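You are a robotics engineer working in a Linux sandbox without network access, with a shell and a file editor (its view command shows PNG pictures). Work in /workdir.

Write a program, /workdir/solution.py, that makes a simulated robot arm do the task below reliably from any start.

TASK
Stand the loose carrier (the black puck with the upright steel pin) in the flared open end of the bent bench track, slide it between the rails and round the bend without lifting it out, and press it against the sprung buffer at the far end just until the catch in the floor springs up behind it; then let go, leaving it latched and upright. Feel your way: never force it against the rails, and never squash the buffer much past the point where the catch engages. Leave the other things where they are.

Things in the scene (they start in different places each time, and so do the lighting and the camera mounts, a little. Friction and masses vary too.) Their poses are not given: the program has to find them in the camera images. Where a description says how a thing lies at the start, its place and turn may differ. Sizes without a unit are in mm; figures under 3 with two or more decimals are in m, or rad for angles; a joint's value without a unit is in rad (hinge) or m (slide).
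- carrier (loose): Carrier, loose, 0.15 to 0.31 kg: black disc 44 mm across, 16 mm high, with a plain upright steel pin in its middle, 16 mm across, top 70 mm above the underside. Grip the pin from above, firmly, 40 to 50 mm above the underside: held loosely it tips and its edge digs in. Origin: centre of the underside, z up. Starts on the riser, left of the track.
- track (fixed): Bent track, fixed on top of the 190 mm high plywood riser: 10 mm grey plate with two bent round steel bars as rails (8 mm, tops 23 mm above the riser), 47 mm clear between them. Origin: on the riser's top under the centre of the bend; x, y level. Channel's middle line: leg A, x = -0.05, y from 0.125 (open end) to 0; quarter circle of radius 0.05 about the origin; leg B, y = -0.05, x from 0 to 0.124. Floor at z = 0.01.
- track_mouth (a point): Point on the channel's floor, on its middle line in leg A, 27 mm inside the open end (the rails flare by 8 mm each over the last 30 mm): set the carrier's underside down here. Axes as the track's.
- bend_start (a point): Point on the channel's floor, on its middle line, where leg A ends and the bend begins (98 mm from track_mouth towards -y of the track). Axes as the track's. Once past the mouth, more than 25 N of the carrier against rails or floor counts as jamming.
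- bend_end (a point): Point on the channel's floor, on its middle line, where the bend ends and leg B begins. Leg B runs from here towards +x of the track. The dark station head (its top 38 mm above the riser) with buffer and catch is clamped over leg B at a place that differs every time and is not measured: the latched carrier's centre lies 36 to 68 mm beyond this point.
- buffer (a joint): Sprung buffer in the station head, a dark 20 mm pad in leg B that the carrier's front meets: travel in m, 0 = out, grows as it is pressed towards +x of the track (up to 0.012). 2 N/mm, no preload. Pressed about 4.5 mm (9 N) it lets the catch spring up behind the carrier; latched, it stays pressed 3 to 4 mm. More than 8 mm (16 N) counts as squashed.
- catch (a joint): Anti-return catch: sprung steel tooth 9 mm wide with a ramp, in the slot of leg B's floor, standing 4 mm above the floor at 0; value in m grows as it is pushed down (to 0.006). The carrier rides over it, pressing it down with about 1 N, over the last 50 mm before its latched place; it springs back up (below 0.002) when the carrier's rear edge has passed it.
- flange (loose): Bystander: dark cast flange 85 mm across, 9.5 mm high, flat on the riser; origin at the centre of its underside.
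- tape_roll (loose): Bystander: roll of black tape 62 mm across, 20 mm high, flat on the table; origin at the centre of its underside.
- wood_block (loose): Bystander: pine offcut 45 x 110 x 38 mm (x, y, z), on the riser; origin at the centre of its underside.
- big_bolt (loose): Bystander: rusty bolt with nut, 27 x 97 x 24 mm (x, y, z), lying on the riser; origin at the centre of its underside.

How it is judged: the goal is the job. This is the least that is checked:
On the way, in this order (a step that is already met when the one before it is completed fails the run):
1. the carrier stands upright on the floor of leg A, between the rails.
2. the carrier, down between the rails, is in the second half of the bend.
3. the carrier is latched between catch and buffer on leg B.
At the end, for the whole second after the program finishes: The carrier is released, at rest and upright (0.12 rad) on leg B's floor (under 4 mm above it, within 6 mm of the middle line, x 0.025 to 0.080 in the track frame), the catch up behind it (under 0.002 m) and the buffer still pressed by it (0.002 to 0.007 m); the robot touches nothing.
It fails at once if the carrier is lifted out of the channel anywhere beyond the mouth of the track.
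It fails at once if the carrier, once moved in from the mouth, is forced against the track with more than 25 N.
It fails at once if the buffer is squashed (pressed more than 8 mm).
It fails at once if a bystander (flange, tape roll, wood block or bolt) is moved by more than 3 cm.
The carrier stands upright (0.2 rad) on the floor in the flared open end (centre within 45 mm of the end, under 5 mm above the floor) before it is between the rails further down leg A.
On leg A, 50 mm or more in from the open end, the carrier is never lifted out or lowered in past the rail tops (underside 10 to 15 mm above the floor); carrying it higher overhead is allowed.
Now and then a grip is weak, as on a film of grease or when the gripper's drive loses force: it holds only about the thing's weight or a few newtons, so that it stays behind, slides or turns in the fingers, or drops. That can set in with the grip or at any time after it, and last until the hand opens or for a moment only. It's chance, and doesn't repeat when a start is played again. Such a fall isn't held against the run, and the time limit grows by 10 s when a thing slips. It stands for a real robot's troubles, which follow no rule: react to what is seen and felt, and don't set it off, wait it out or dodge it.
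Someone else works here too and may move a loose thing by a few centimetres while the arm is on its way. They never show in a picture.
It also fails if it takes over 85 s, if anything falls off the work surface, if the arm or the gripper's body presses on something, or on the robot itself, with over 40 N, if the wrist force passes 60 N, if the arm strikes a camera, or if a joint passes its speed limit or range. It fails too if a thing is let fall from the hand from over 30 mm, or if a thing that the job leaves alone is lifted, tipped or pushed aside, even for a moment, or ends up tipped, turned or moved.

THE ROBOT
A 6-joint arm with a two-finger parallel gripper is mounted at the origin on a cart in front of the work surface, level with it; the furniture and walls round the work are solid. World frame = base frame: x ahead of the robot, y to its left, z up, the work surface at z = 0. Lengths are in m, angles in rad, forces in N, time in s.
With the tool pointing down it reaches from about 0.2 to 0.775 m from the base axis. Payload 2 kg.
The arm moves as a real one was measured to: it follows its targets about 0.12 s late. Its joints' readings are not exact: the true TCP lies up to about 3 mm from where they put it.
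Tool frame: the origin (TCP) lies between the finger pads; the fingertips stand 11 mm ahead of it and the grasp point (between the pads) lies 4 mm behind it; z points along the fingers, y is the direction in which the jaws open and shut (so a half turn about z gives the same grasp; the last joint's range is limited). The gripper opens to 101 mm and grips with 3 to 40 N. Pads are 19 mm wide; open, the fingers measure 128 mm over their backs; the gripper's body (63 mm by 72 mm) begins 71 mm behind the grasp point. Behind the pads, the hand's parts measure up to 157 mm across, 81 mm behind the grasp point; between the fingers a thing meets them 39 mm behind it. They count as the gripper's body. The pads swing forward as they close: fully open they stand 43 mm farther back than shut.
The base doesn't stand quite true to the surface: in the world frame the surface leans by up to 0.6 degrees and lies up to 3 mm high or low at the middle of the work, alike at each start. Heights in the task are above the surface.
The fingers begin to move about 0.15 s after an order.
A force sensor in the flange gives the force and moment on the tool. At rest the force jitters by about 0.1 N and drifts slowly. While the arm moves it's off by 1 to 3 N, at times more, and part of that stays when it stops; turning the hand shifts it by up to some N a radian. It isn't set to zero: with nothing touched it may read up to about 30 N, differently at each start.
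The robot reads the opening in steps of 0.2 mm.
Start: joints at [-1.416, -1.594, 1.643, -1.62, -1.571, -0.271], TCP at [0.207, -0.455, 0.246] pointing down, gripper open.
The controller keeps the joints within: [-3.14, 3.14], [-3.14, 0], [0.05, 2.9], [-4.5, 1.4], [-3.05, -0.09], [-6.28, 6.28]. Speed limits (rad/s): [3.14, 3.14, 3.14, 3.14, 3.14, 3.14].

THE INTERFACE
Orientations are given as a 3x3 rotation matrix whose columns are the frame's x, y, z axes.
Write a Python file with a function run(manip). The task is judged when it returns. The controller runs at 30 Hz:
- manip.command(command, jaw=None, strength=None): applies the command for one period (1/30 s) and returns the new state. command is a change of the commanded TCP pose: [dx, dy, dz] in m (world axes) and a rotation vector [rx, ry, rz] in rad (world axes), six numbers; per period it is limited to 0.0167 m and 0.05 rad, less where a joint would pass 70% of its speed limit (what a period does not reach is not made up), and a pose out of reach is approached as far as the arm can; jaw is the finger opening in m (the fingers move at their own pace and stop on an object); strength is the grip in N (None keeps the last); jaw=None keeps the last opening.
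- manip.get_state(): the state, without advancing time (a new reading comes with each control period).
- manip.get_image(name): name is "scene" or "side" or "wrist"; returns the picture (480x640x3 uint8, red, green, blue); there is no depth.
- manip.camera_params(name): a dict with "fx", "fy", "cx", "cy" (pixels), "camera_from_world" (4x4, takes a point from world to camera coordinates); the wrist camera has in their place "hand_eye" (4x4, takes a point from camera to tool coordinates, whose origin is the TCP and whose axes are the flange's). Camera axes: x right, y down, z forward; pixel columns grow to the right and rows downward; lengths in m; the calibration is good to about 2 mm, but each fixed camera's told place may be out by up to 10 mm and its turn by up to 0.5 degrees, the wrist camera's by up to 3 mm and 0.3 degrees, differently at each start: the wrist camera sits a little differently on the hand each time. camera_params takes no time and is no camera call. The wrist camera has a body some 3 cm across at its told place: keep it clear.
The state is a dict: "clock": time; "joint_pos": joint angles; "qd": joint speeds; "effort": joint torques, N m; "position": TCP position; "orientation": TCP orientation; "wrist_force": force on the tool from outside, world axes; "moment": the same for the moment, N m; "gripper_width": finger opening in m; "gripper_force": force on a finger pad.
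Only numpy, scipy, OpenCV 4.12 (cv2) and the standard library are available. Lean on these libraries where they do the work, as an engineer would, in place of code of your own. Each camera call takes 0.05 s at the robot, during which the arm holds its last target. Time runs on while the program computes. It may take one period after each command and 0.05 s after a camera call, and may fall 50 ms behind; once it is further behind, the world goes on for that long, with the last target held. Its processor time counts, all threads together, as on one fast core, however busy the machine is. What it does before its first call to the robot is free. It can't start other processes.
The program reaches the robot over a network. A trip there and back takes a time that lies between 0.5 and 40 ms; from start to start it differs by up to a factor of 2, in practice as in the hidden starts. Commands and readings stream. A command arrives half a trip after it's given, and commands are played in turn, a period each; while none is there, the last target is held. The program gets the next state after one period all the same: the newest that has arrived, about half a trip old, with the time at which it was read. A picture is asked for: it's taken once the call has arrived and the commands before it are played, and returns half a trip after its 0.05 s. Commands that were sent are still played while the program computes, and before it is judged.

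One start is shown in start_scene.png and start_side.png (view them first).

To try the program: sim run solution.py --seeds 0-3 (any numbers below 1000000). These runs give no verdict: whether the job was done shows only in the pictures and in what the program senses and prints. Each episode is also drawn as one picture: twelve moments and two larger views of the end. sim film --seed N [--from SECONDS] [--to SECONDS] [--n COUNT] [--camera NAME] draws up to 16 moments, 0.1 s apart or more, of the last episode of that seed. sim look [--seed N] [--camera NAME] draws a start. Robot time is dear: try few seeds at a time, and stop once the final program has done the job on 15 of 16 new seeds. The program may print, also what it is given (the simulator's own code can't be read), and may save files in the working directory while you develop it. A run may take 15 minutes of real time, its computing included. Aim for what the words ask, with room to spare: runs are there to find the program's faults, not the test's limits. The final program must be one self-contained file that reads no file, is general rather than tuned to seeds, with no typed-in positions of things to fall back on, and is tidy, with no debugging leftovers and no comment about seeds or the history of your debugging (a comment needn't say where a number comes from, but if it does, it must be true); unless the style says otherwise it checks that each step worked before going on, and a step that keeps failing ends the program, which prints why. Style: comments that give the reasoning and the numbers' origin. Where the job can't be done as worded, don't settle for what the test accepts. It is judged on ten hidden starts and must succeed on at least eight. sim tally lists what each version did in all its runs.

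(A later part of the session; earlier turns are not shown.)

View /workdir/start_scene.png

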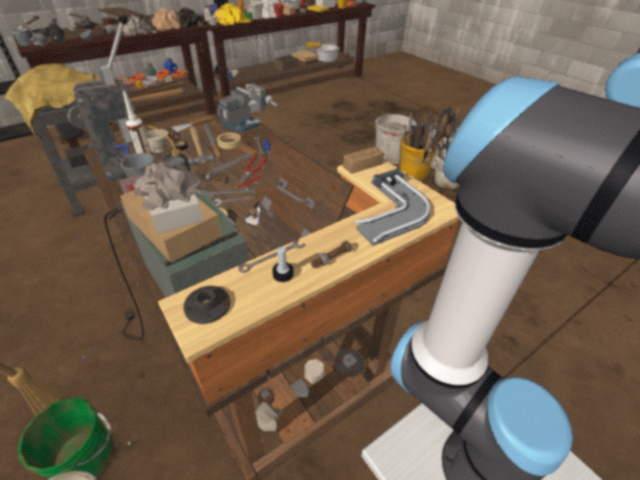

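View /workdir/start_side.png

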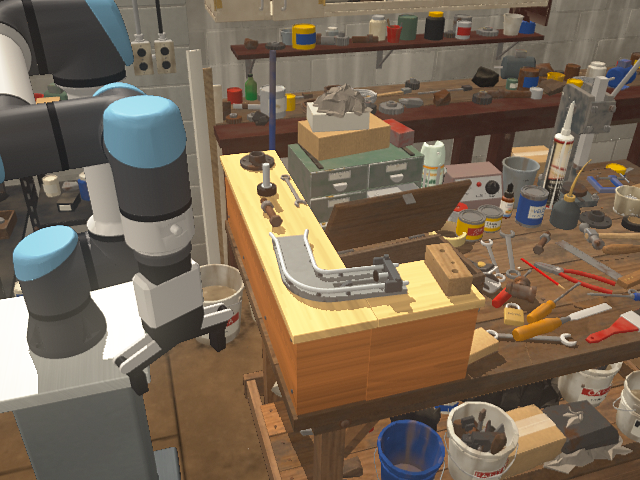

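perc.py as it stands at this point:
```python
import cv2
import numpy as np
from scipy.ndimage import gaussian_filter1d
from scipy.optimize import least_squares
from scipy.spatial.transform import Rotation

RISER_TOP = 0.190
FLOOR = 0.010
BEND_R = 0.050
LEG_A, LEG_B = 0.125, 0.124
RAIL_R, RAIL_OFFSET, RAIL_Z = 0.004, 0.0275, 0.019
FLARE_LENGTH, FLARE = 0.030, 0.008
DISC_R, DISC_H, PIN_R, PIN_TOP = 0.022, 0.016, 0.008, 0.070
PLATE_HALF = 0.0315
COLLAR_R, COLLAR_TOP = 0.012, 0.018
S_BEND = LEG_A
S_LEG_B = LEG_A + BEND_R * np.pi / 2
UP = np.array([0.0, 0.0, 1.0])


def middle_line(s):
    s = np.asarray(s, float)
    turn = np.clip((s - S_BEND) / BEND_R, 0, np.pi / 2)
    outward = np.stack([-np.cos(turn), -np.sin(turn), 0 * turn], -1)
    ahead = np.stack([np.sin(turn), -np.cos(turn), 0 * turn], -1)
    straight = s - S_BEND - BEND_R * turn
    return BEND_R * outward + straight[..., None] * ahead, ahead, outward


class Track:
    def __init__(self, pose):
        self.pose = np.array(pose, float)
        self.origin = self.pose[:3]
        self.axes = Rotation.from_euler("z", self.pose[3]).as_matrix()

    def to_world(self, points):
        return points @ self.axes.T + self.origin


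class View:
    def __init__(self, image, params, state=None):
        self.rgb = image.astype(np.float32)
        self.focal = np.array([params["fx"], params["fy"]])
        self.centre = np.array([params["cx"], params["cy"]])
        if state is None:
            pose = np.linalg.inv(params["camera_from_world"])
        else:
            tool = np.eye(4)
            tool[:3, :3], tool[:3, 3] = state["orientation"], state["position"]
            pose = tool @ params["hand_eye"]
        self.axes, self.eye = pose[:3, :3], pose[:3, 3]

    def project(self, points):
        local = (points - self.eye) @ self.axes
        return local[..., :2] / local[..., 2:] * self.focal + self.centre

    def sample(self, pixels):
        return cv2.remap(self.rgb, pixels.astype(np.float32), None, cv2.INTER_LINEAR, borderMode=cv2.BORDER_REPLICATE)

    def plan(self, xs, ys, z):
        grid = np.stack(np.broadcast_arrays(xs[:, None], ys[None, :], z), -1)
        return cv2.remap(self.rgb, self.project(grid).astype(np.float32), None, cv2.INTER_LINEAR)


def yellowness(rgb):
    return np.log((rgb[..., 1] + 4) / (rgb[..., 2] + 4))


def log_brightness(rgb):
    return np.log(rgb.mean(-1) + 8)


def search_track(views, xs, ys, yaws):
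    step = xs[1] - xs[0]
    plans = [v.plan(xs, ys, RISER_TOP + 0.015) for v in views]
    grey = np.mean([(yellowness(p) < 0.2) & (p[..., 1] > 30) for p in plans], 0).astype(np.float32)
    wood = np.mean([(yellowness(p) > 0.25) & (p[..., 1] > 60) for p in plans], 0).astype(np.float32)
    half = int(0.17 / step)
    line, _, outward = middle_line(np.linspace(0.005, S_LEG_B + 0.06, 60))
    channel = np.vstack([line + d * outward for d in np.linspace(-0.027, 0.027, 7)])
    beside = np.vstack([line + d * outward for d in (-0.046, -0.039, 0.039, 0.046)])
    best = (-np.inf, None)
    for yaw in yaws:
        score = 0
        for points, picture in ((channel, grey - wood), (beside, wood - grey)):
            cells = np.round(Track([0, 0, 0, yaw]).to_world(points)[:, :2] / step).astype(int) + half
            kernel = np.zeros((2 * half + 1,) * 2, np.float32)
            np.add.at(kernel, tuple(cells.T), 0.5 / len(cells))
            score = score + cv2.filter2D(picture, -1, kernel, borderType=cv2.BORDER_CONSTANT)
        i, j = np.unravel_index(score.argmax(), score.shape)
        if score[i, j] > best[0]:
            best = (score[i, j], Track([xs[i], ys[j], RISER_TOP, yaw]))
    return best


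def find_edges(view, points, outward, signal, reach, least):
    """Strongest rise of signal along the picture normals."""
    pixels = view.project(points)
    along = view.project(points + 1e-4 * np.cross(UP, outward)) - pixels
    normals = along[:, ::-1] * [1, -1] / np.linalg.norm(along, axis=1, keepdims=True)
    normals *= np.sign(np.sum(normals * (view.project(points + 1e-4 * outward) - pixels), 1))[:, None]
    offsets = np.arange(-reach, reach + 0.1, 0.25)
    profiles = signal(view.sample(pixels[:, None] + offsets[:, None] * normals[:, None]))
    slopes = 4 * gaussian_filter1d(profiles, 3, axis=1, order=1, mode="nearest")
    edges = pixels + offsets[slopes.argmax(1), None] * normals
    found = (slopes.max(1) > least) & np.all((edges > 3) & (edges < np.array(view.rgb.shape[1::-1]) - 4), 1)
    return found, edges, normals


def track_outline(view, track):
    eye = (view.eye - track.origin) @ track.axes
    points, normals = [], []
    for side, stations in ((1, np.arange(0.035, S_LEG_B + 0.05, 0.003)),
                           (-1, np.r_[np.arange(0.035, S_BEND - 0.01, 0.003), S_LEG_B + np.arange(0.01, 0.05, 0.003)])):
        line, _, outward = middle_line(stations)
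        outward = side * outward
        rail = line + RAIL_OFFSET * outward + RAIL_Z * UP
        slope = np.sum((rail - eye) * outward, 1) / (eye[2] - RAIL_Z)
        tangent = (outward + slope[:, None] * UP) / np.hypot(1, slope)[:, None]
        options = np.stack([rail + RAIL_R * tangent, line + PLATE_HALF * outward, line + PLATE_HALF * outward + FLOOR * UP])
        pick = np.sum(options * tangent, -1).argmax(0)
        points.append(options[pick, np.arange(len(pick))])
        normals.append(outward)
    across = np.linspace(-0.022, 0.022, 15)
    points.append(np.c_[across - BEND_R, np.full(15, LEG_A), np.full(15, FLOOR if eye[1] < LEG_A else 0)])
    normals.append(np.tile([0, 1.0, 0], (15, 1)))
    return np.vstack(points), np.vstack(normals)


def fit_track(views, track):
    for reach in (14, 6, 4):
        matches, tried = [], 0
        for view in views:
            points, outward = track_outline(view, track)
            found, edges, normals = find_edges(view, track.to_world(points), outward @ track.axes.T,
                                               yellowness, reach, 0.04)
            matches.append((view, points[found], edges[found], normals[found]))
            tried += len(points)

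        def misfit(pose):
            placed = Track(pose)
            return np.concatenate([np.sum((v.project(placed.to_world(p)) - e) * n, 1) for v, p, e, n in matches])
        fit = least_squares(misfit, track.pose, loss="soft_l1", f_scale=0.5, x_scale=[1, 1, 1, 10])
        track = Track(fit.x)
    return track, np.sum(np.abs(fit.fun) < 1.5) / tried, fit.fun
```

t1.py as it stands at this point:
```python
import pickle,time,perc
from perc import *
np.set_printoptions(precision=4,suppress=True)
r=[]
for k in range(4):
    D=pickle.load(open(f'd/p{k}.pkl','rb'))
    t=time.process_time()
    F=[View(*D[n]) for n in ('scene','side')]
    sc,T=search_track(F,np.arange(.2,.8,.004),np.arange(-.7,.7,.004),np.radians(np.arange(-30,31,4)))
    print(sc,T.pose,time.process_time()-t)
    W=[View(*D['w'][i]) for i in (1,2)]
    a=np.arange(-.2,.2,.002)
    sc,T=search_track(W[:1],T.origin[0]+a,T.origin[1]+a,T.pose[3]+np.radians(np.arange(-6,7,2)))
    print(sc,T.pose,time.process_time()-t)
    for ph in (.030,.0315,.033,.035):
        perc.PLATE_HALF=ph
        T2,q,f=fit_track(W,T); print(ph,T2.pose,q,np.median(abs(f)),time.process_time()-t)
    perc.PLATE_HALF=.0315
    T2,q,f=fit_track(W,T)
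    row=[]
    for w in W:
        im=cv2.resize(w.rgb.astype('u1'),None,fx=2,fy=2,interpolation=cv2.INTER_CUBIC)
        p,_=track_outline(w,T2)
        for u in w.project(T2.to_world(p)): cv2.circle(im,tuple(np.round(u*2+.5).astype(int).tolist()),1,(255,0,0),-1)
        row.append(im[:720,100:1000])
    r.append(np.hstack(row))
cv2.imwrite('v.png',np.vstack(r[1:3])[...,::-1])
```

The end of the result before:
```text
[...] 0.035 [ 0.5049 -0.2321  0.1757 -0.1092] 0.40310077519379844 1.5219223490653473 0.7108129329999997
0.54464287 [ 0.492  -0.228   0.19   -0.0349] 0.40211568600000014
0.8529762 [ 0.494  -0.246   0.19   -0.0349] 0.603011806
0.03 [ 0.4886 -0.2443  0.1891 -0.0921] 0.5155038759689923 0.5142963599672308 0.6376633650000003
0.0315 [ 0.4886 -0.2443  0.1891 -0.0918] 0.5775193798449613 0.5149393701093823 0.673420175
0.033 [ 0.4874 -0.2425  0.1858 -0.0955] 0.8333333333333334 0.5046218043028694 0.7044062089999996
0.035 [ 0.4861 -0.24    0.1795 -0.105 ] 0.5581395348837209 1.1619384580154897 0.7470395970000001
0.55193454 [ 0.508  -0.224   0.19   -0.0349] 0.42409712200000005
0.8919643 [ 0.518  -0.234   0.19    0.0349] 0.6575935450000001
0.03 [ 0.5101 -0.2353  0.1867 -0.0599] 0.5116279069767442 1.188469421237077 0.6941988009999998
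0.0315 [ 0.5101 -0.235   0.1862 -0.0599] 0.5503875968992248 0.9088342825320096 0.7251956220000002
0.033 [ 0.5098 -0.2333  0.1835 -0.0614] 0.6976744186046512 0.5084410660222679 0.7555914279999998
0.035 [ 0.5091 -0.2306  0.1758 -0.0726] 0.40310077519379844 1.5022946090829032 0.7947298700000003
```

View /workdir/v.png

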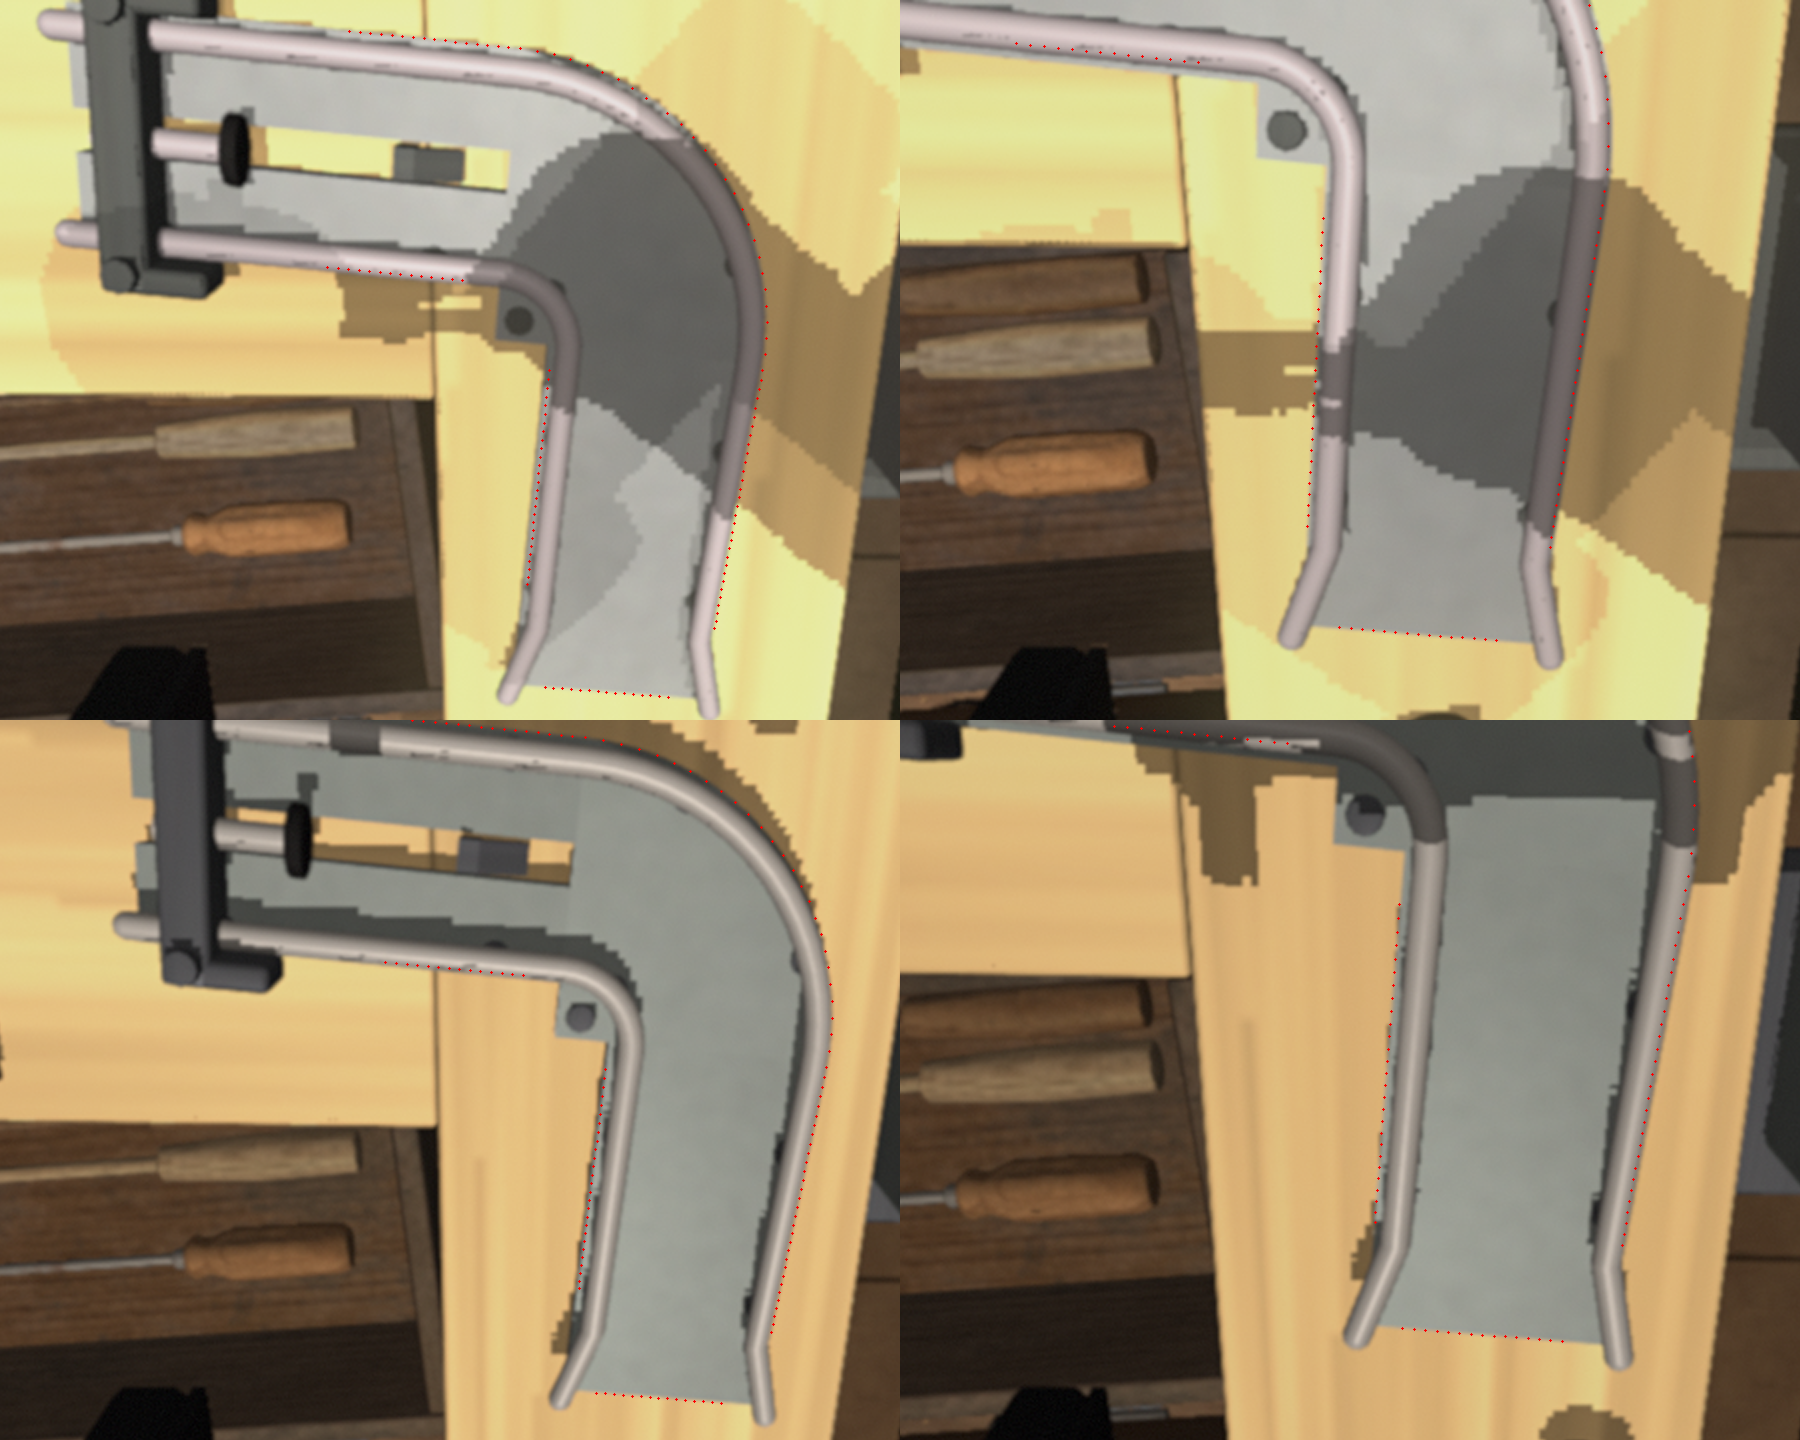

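```bash
cd /workdir; python3 - <<'E'
s=open('perc.py').read()
a=s.index('def track_outline'); b=s.index('def fit_track')
s=s[:a]+'''def redness(rgb):
    return np.log((rgb[..., 0] + 4) / (rgb[..., 1] + 4))


def track_outline(view, track):
    eye = (view.eye - track.origin) @ track.axes
    line, _, outward = middle_line(np.arange(FLARE_LENGTH + 0.003, S_LEG_B + 0.06, 0.003))
    line, outward = np.vstack([line, line]), np.vstack([outward, -outward])
    rail = line + RAIL_OFFSET * outward + RAIL_Z * UP
    slope = np.sum((rail - eye) * outward, 1) / (eye[2] - RAIL_Z)
    return rail - RAIL_R * (outward + slope[:, None] * UP) / np.hypot(1, slope)[:, None], outward


'''+s[b:]
s=s.replace("yellowness, reach, 0.04)","redness, reach, 0.005)")
s=s.replace("for reach in (14, 6, 4)","for reach in (9, 5, 3)")
s=s.replace("half = int(0.17 / step)","half = int(0.17 / step)")
s=s.replace("for d in np.linspace(-0.027, 0.027, 7)])","for d in np.linspace(-0.031, 0.031, 9)])").replace("(-0.046, -0.039, 0.039, 0.046)","(-0.044, -0.040, -0.036, 0.036, 0.040, 0.044)")
open('perc.py','w').write(s)
s=open('t1.py').read()
s=s.replace("(.030,.0315,.033,.035)","(.03,)").replace("np.arange(-6,7,2)","np.arange(-8,9,2)")
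s=s.replace("    perc.PLATE_HALF=.0315\n","    for w in W: print('  single',fit_track([w],T2)[0].pose)\n")
open('t1.py','w').write(s)
E
python3 t1.py
```

View /workdir/v.png

```text
0.49212962 [ 0.5    -0.248   0.19    0.0349] 0.490901869
0.7814815 [ 0.504  -0.248   0.19    0.0349] 0.8159688399999998
0.03 [ 0.5001 -0.2463  0.1847  0.0054] 0.7402597402597403 0.5415751808183304 0.846966077
  single [ 0.5009 -0.2466  0.1868  0.0046]
  single [ 0.4999 -0.2463  0.186   0.0041]
0.53518516 [ 0.496  -0.236   0.19   -0.1047] 0.4356113260000001
0.8166667 [ 0.51   -0.236   0.19   -0.0698] 0.732711245
0.03 [ 0.5055 -0.2347  0.1829 -0.0948] 0.8571428571428571 0.4780614390622444 0.7641397909999998
  single [ 0.506  -0.235   0.1847 -0.0968]
  single [ 0.5053 -0.2347  0.1847 -0.0937]
0.47962964 [ 0.488  -0.228   0.19   -0.1047] 0.4427460029999999
0.79768515 [ 0.492  -0.244   0.19   -0.0698] 0.7495232250000003
0.03 [ 0.487  -0.2424  0.1842 -0.0974] 0.7694805194805194 0.49418744807725223 0.7859588810000004
  single [ 0.4876 -0.2426  0.1857 -0.097 ]
  single [ 0.4869 -0.2427  0.1863 -0.0976]
0.4912037 [ 0.504  -0.22    0.19   -0.0349] 0.4299904589999999
0.8347222 [ 0.514  -0.236   0.19   -0.0349] 0.6835432279999996
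0.03 [ 0.5119 -0.2345  0.1927 -0.0429] 0.5324675324675324 0.9037193633016023 0.7165013089999999
  single [ 0.5136 -0.2358  0.2155 -0.0318]
  single [ 0.5094 -0.2334  0.185  -0.0589]
```

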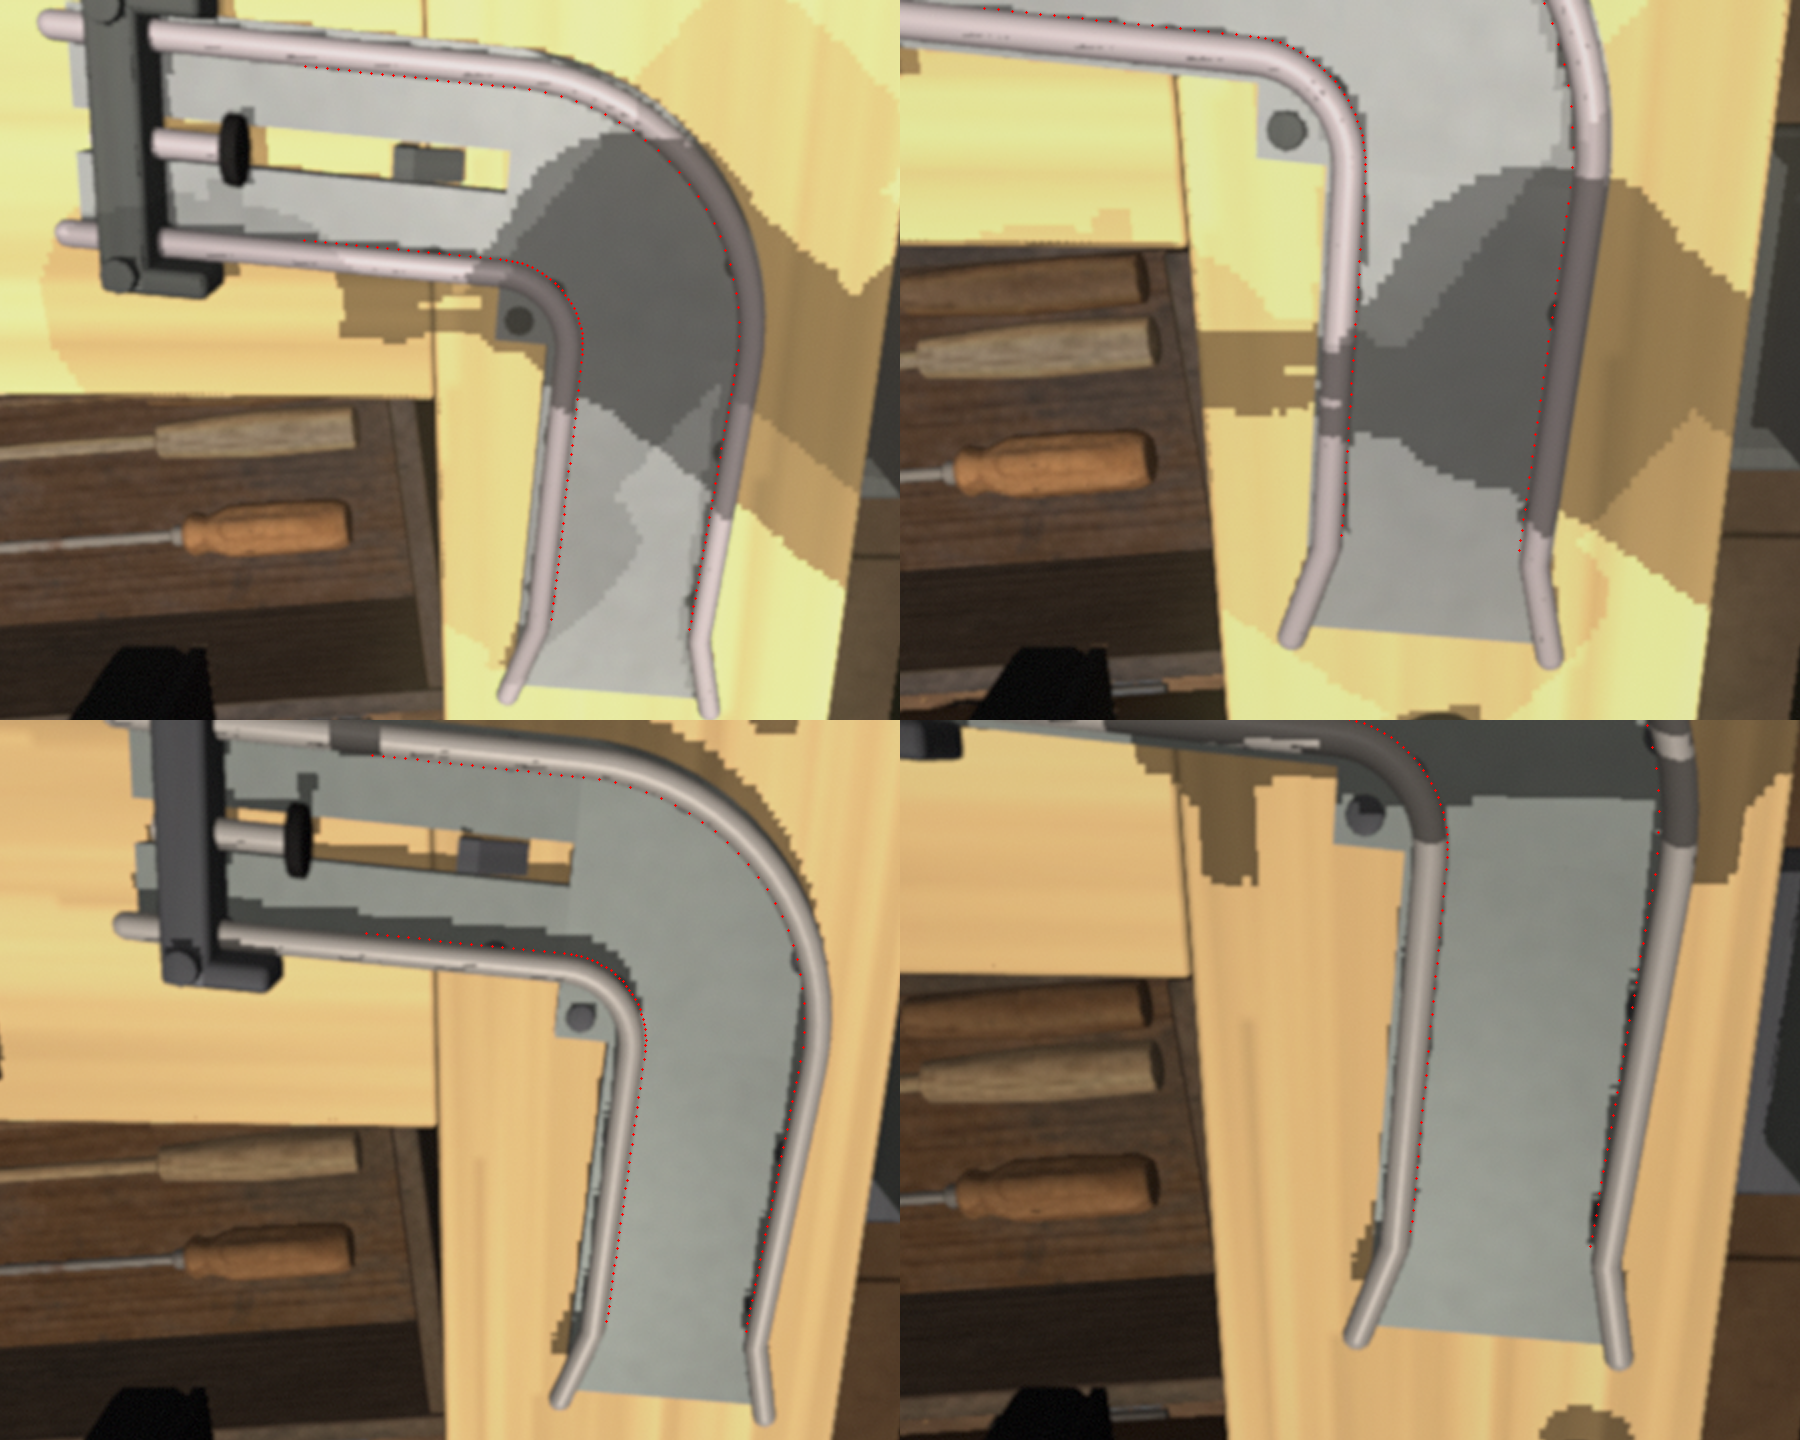

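```bash
cd /workdir; python3 - <<'E'
s=open('perc.py').read()
s=s.replace('''def redness(rgb):
    return np.log((rgb[..., 0] + 4) / (rgb[..., 1] + 4))''','''def pinkness(rgb):
    return np.log((rgb[..., 0] + 4) / (rgb[..., 1] + 4)) - yellowness(rgb)''').replace("redness, reach","pinkness, reach")
s=s.replace("placed = Track(pose)","placed = Track(pose[:4])").replace("* n, 1) for v, p, e, n in matches])","* n, 1) for v, p, e, n in matches]) - pose[4]")
s=s.replace("misfit, track.pose, loss=\"soft_l1\", f_scale=0.5, x_scale=[1, 1, 1, 10])\n        track = Track(fit.x)","misfit, np.r_[track.pose, 0], loss=\"soft_l1\", f_scale=0.5, x_scale=\"jac\")\n        track = Track(fit.x[:4])")
s=s.replace("(9, 5, 3)","(12, 6, 3)")
s+='''

def ring(count):
    angles = np.linspace(0, 2 * np.pi, count, endpoint=False)
    return np.c_[np.cos(angles), np.sin(angles), np.zeros(count)]


def search_carrier(view, xs, ys, base):
    step = xs[1] - xs[0]
    shade = log_brightness(view.plan(xs, ys, base + DISC_H))
    half = int(0.034 / step)
    radius = step * np.hypot(*np.mgrid[-half:half + 1, -half:half + 1])

    def mean(inner, outer):
        kernel = ((radius >= inner) & (radius <= outer)).astype(np.float32)
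        return cv2.filter2D(shade, -1, kernel / kernel.sum())
    disc = mean(0.015, 0.020)
    return np.minimum(mean(0.0, 0.011) - disc, mean(0.026, 0.032) - disc)
'''
open('perc.py','w').write(s)
E
python3 t1.py; cat > t2.py <<'E'
import pickle,time,perc
from perc import *
np.set_printoptions(precision=4,suppress=True)
r=[]
for k in range(4):
    D=pickle.load(open(f'd/p{k}.pkl','rb'))
    xs,ys=np.arange(.3,.6,.002),np.arange(-.4,.4,.002)
    row=[]
    for v in [View(*D[n]) for n in ('scene','side')]+[View(*D['w'][3])]:
        sc=search_carrier(v,xs,ys,.187)
        i,j=np.unravel_index(sc.argmax(),sc.shape);print(k,xs[i],ys[j],sc.max())
        row.append(np.vstack([v.plan(xs,ys,.203).astype('u1'),np.dstack([np.clip(sc*250,0,255).astype('u1')]*3)]))
    r.append(np.hstack(row))
cv2.imwrite('v.png',cv2.resize(np.vstack(r)[...,::-1],None,fx=1.5,fy=1.5))
E
python3 t2.py
```

View /workdir/v.png

```text
0.49212962 [ 0.5    -0.248   0.19    0.0349] 0.4682223889999999
0.7814815 [ 0.504  -0.248   0.19    0.0349] 0.7898304239999998
0.03 [ 0.4998 -0.246   0.18    0.0045] 0.7272727272727273 0.43538514020536667 0.8372821629999998
  single [ 0.5012 -0.2468  0.19    0.0043]
  single [ 0.5003 -0.2465  0.1932  0.0046]
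0.53518516 [ 0.496  -0.236   0.19   -0.1047] 0.41973309400000014
0.8166667 [ 0.51   -0.236   0.19   -0.0698] 0.7078395840000002
0.03 [ 0.5054 -0.2346  0.1816 -0.0954] 0.8701298701298701 0.4758439491009861 0.7440494810000002
  single [ 0.5059 -0.2349  0.1838 -0.0963]
  single [ 0.5052 -0.2348  0.1843 -0.0938]
0.47962964 [ 0.488  -0.228   0.19   -0.1047] 0.4514031919999999
0.79768515 [ 0.492  -0.244   0.19   -0.0698] 0.7372678069999998
0.03 [ 0.4864 -0.2419  0.1795 -0.0977] 0.7402597402597403 0.3508751159516028 0.7787686969999998
  single [ 0.4871 -0.2423  0.1826 -0.0972]
  single [ 0.4785 -0.2433  0.105  -0.0978]
0.4912037 [ 0.504  -0.22    0.19   -0.0349] 0.41302206399999974
0.8347222 [ 0.514  -0.236   0.19   -0.0349] 0.6779024919999994
0.03 [ 0.5101 -0.2335  0.1847 -0.056 ] 0.7272727272727273 0.4888520178683926 0.7141448519999996
  single [ 0.5112 -0.2311  0.1777 -0.0475]
  single [ 0.5102 -0.2304  0.2195 -0.0534]
0 0.4280000000000001 -0.027999999999999692 0.6364107
0 0.4300000000000001 -0.04799999999999971 0.68751717
0 0.5500000000000003 0.03200000000000036 0.441092
1 0.4560000000000001 0.0800000000000004 0.49264145
1 0.5880000000000003 -0.2899999999999999 0.524796
1 0.46000000000000013 0.0760000000000004 0.57477236
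2 0.4300000000000001 0.09600000000000042 0.85217714
2 0.4480000000000001 0.09800000000000042 0.76088
2 0.46000000000000013 0.0760000000000004 0.5388365
3 0.4320000000000001 0.22200000000000053 0.76720667
3 0.4220000000000001 0.23200000000000054 0.68148565
3 0.4320000000000001 0.21600000000000052 0.78389835
```

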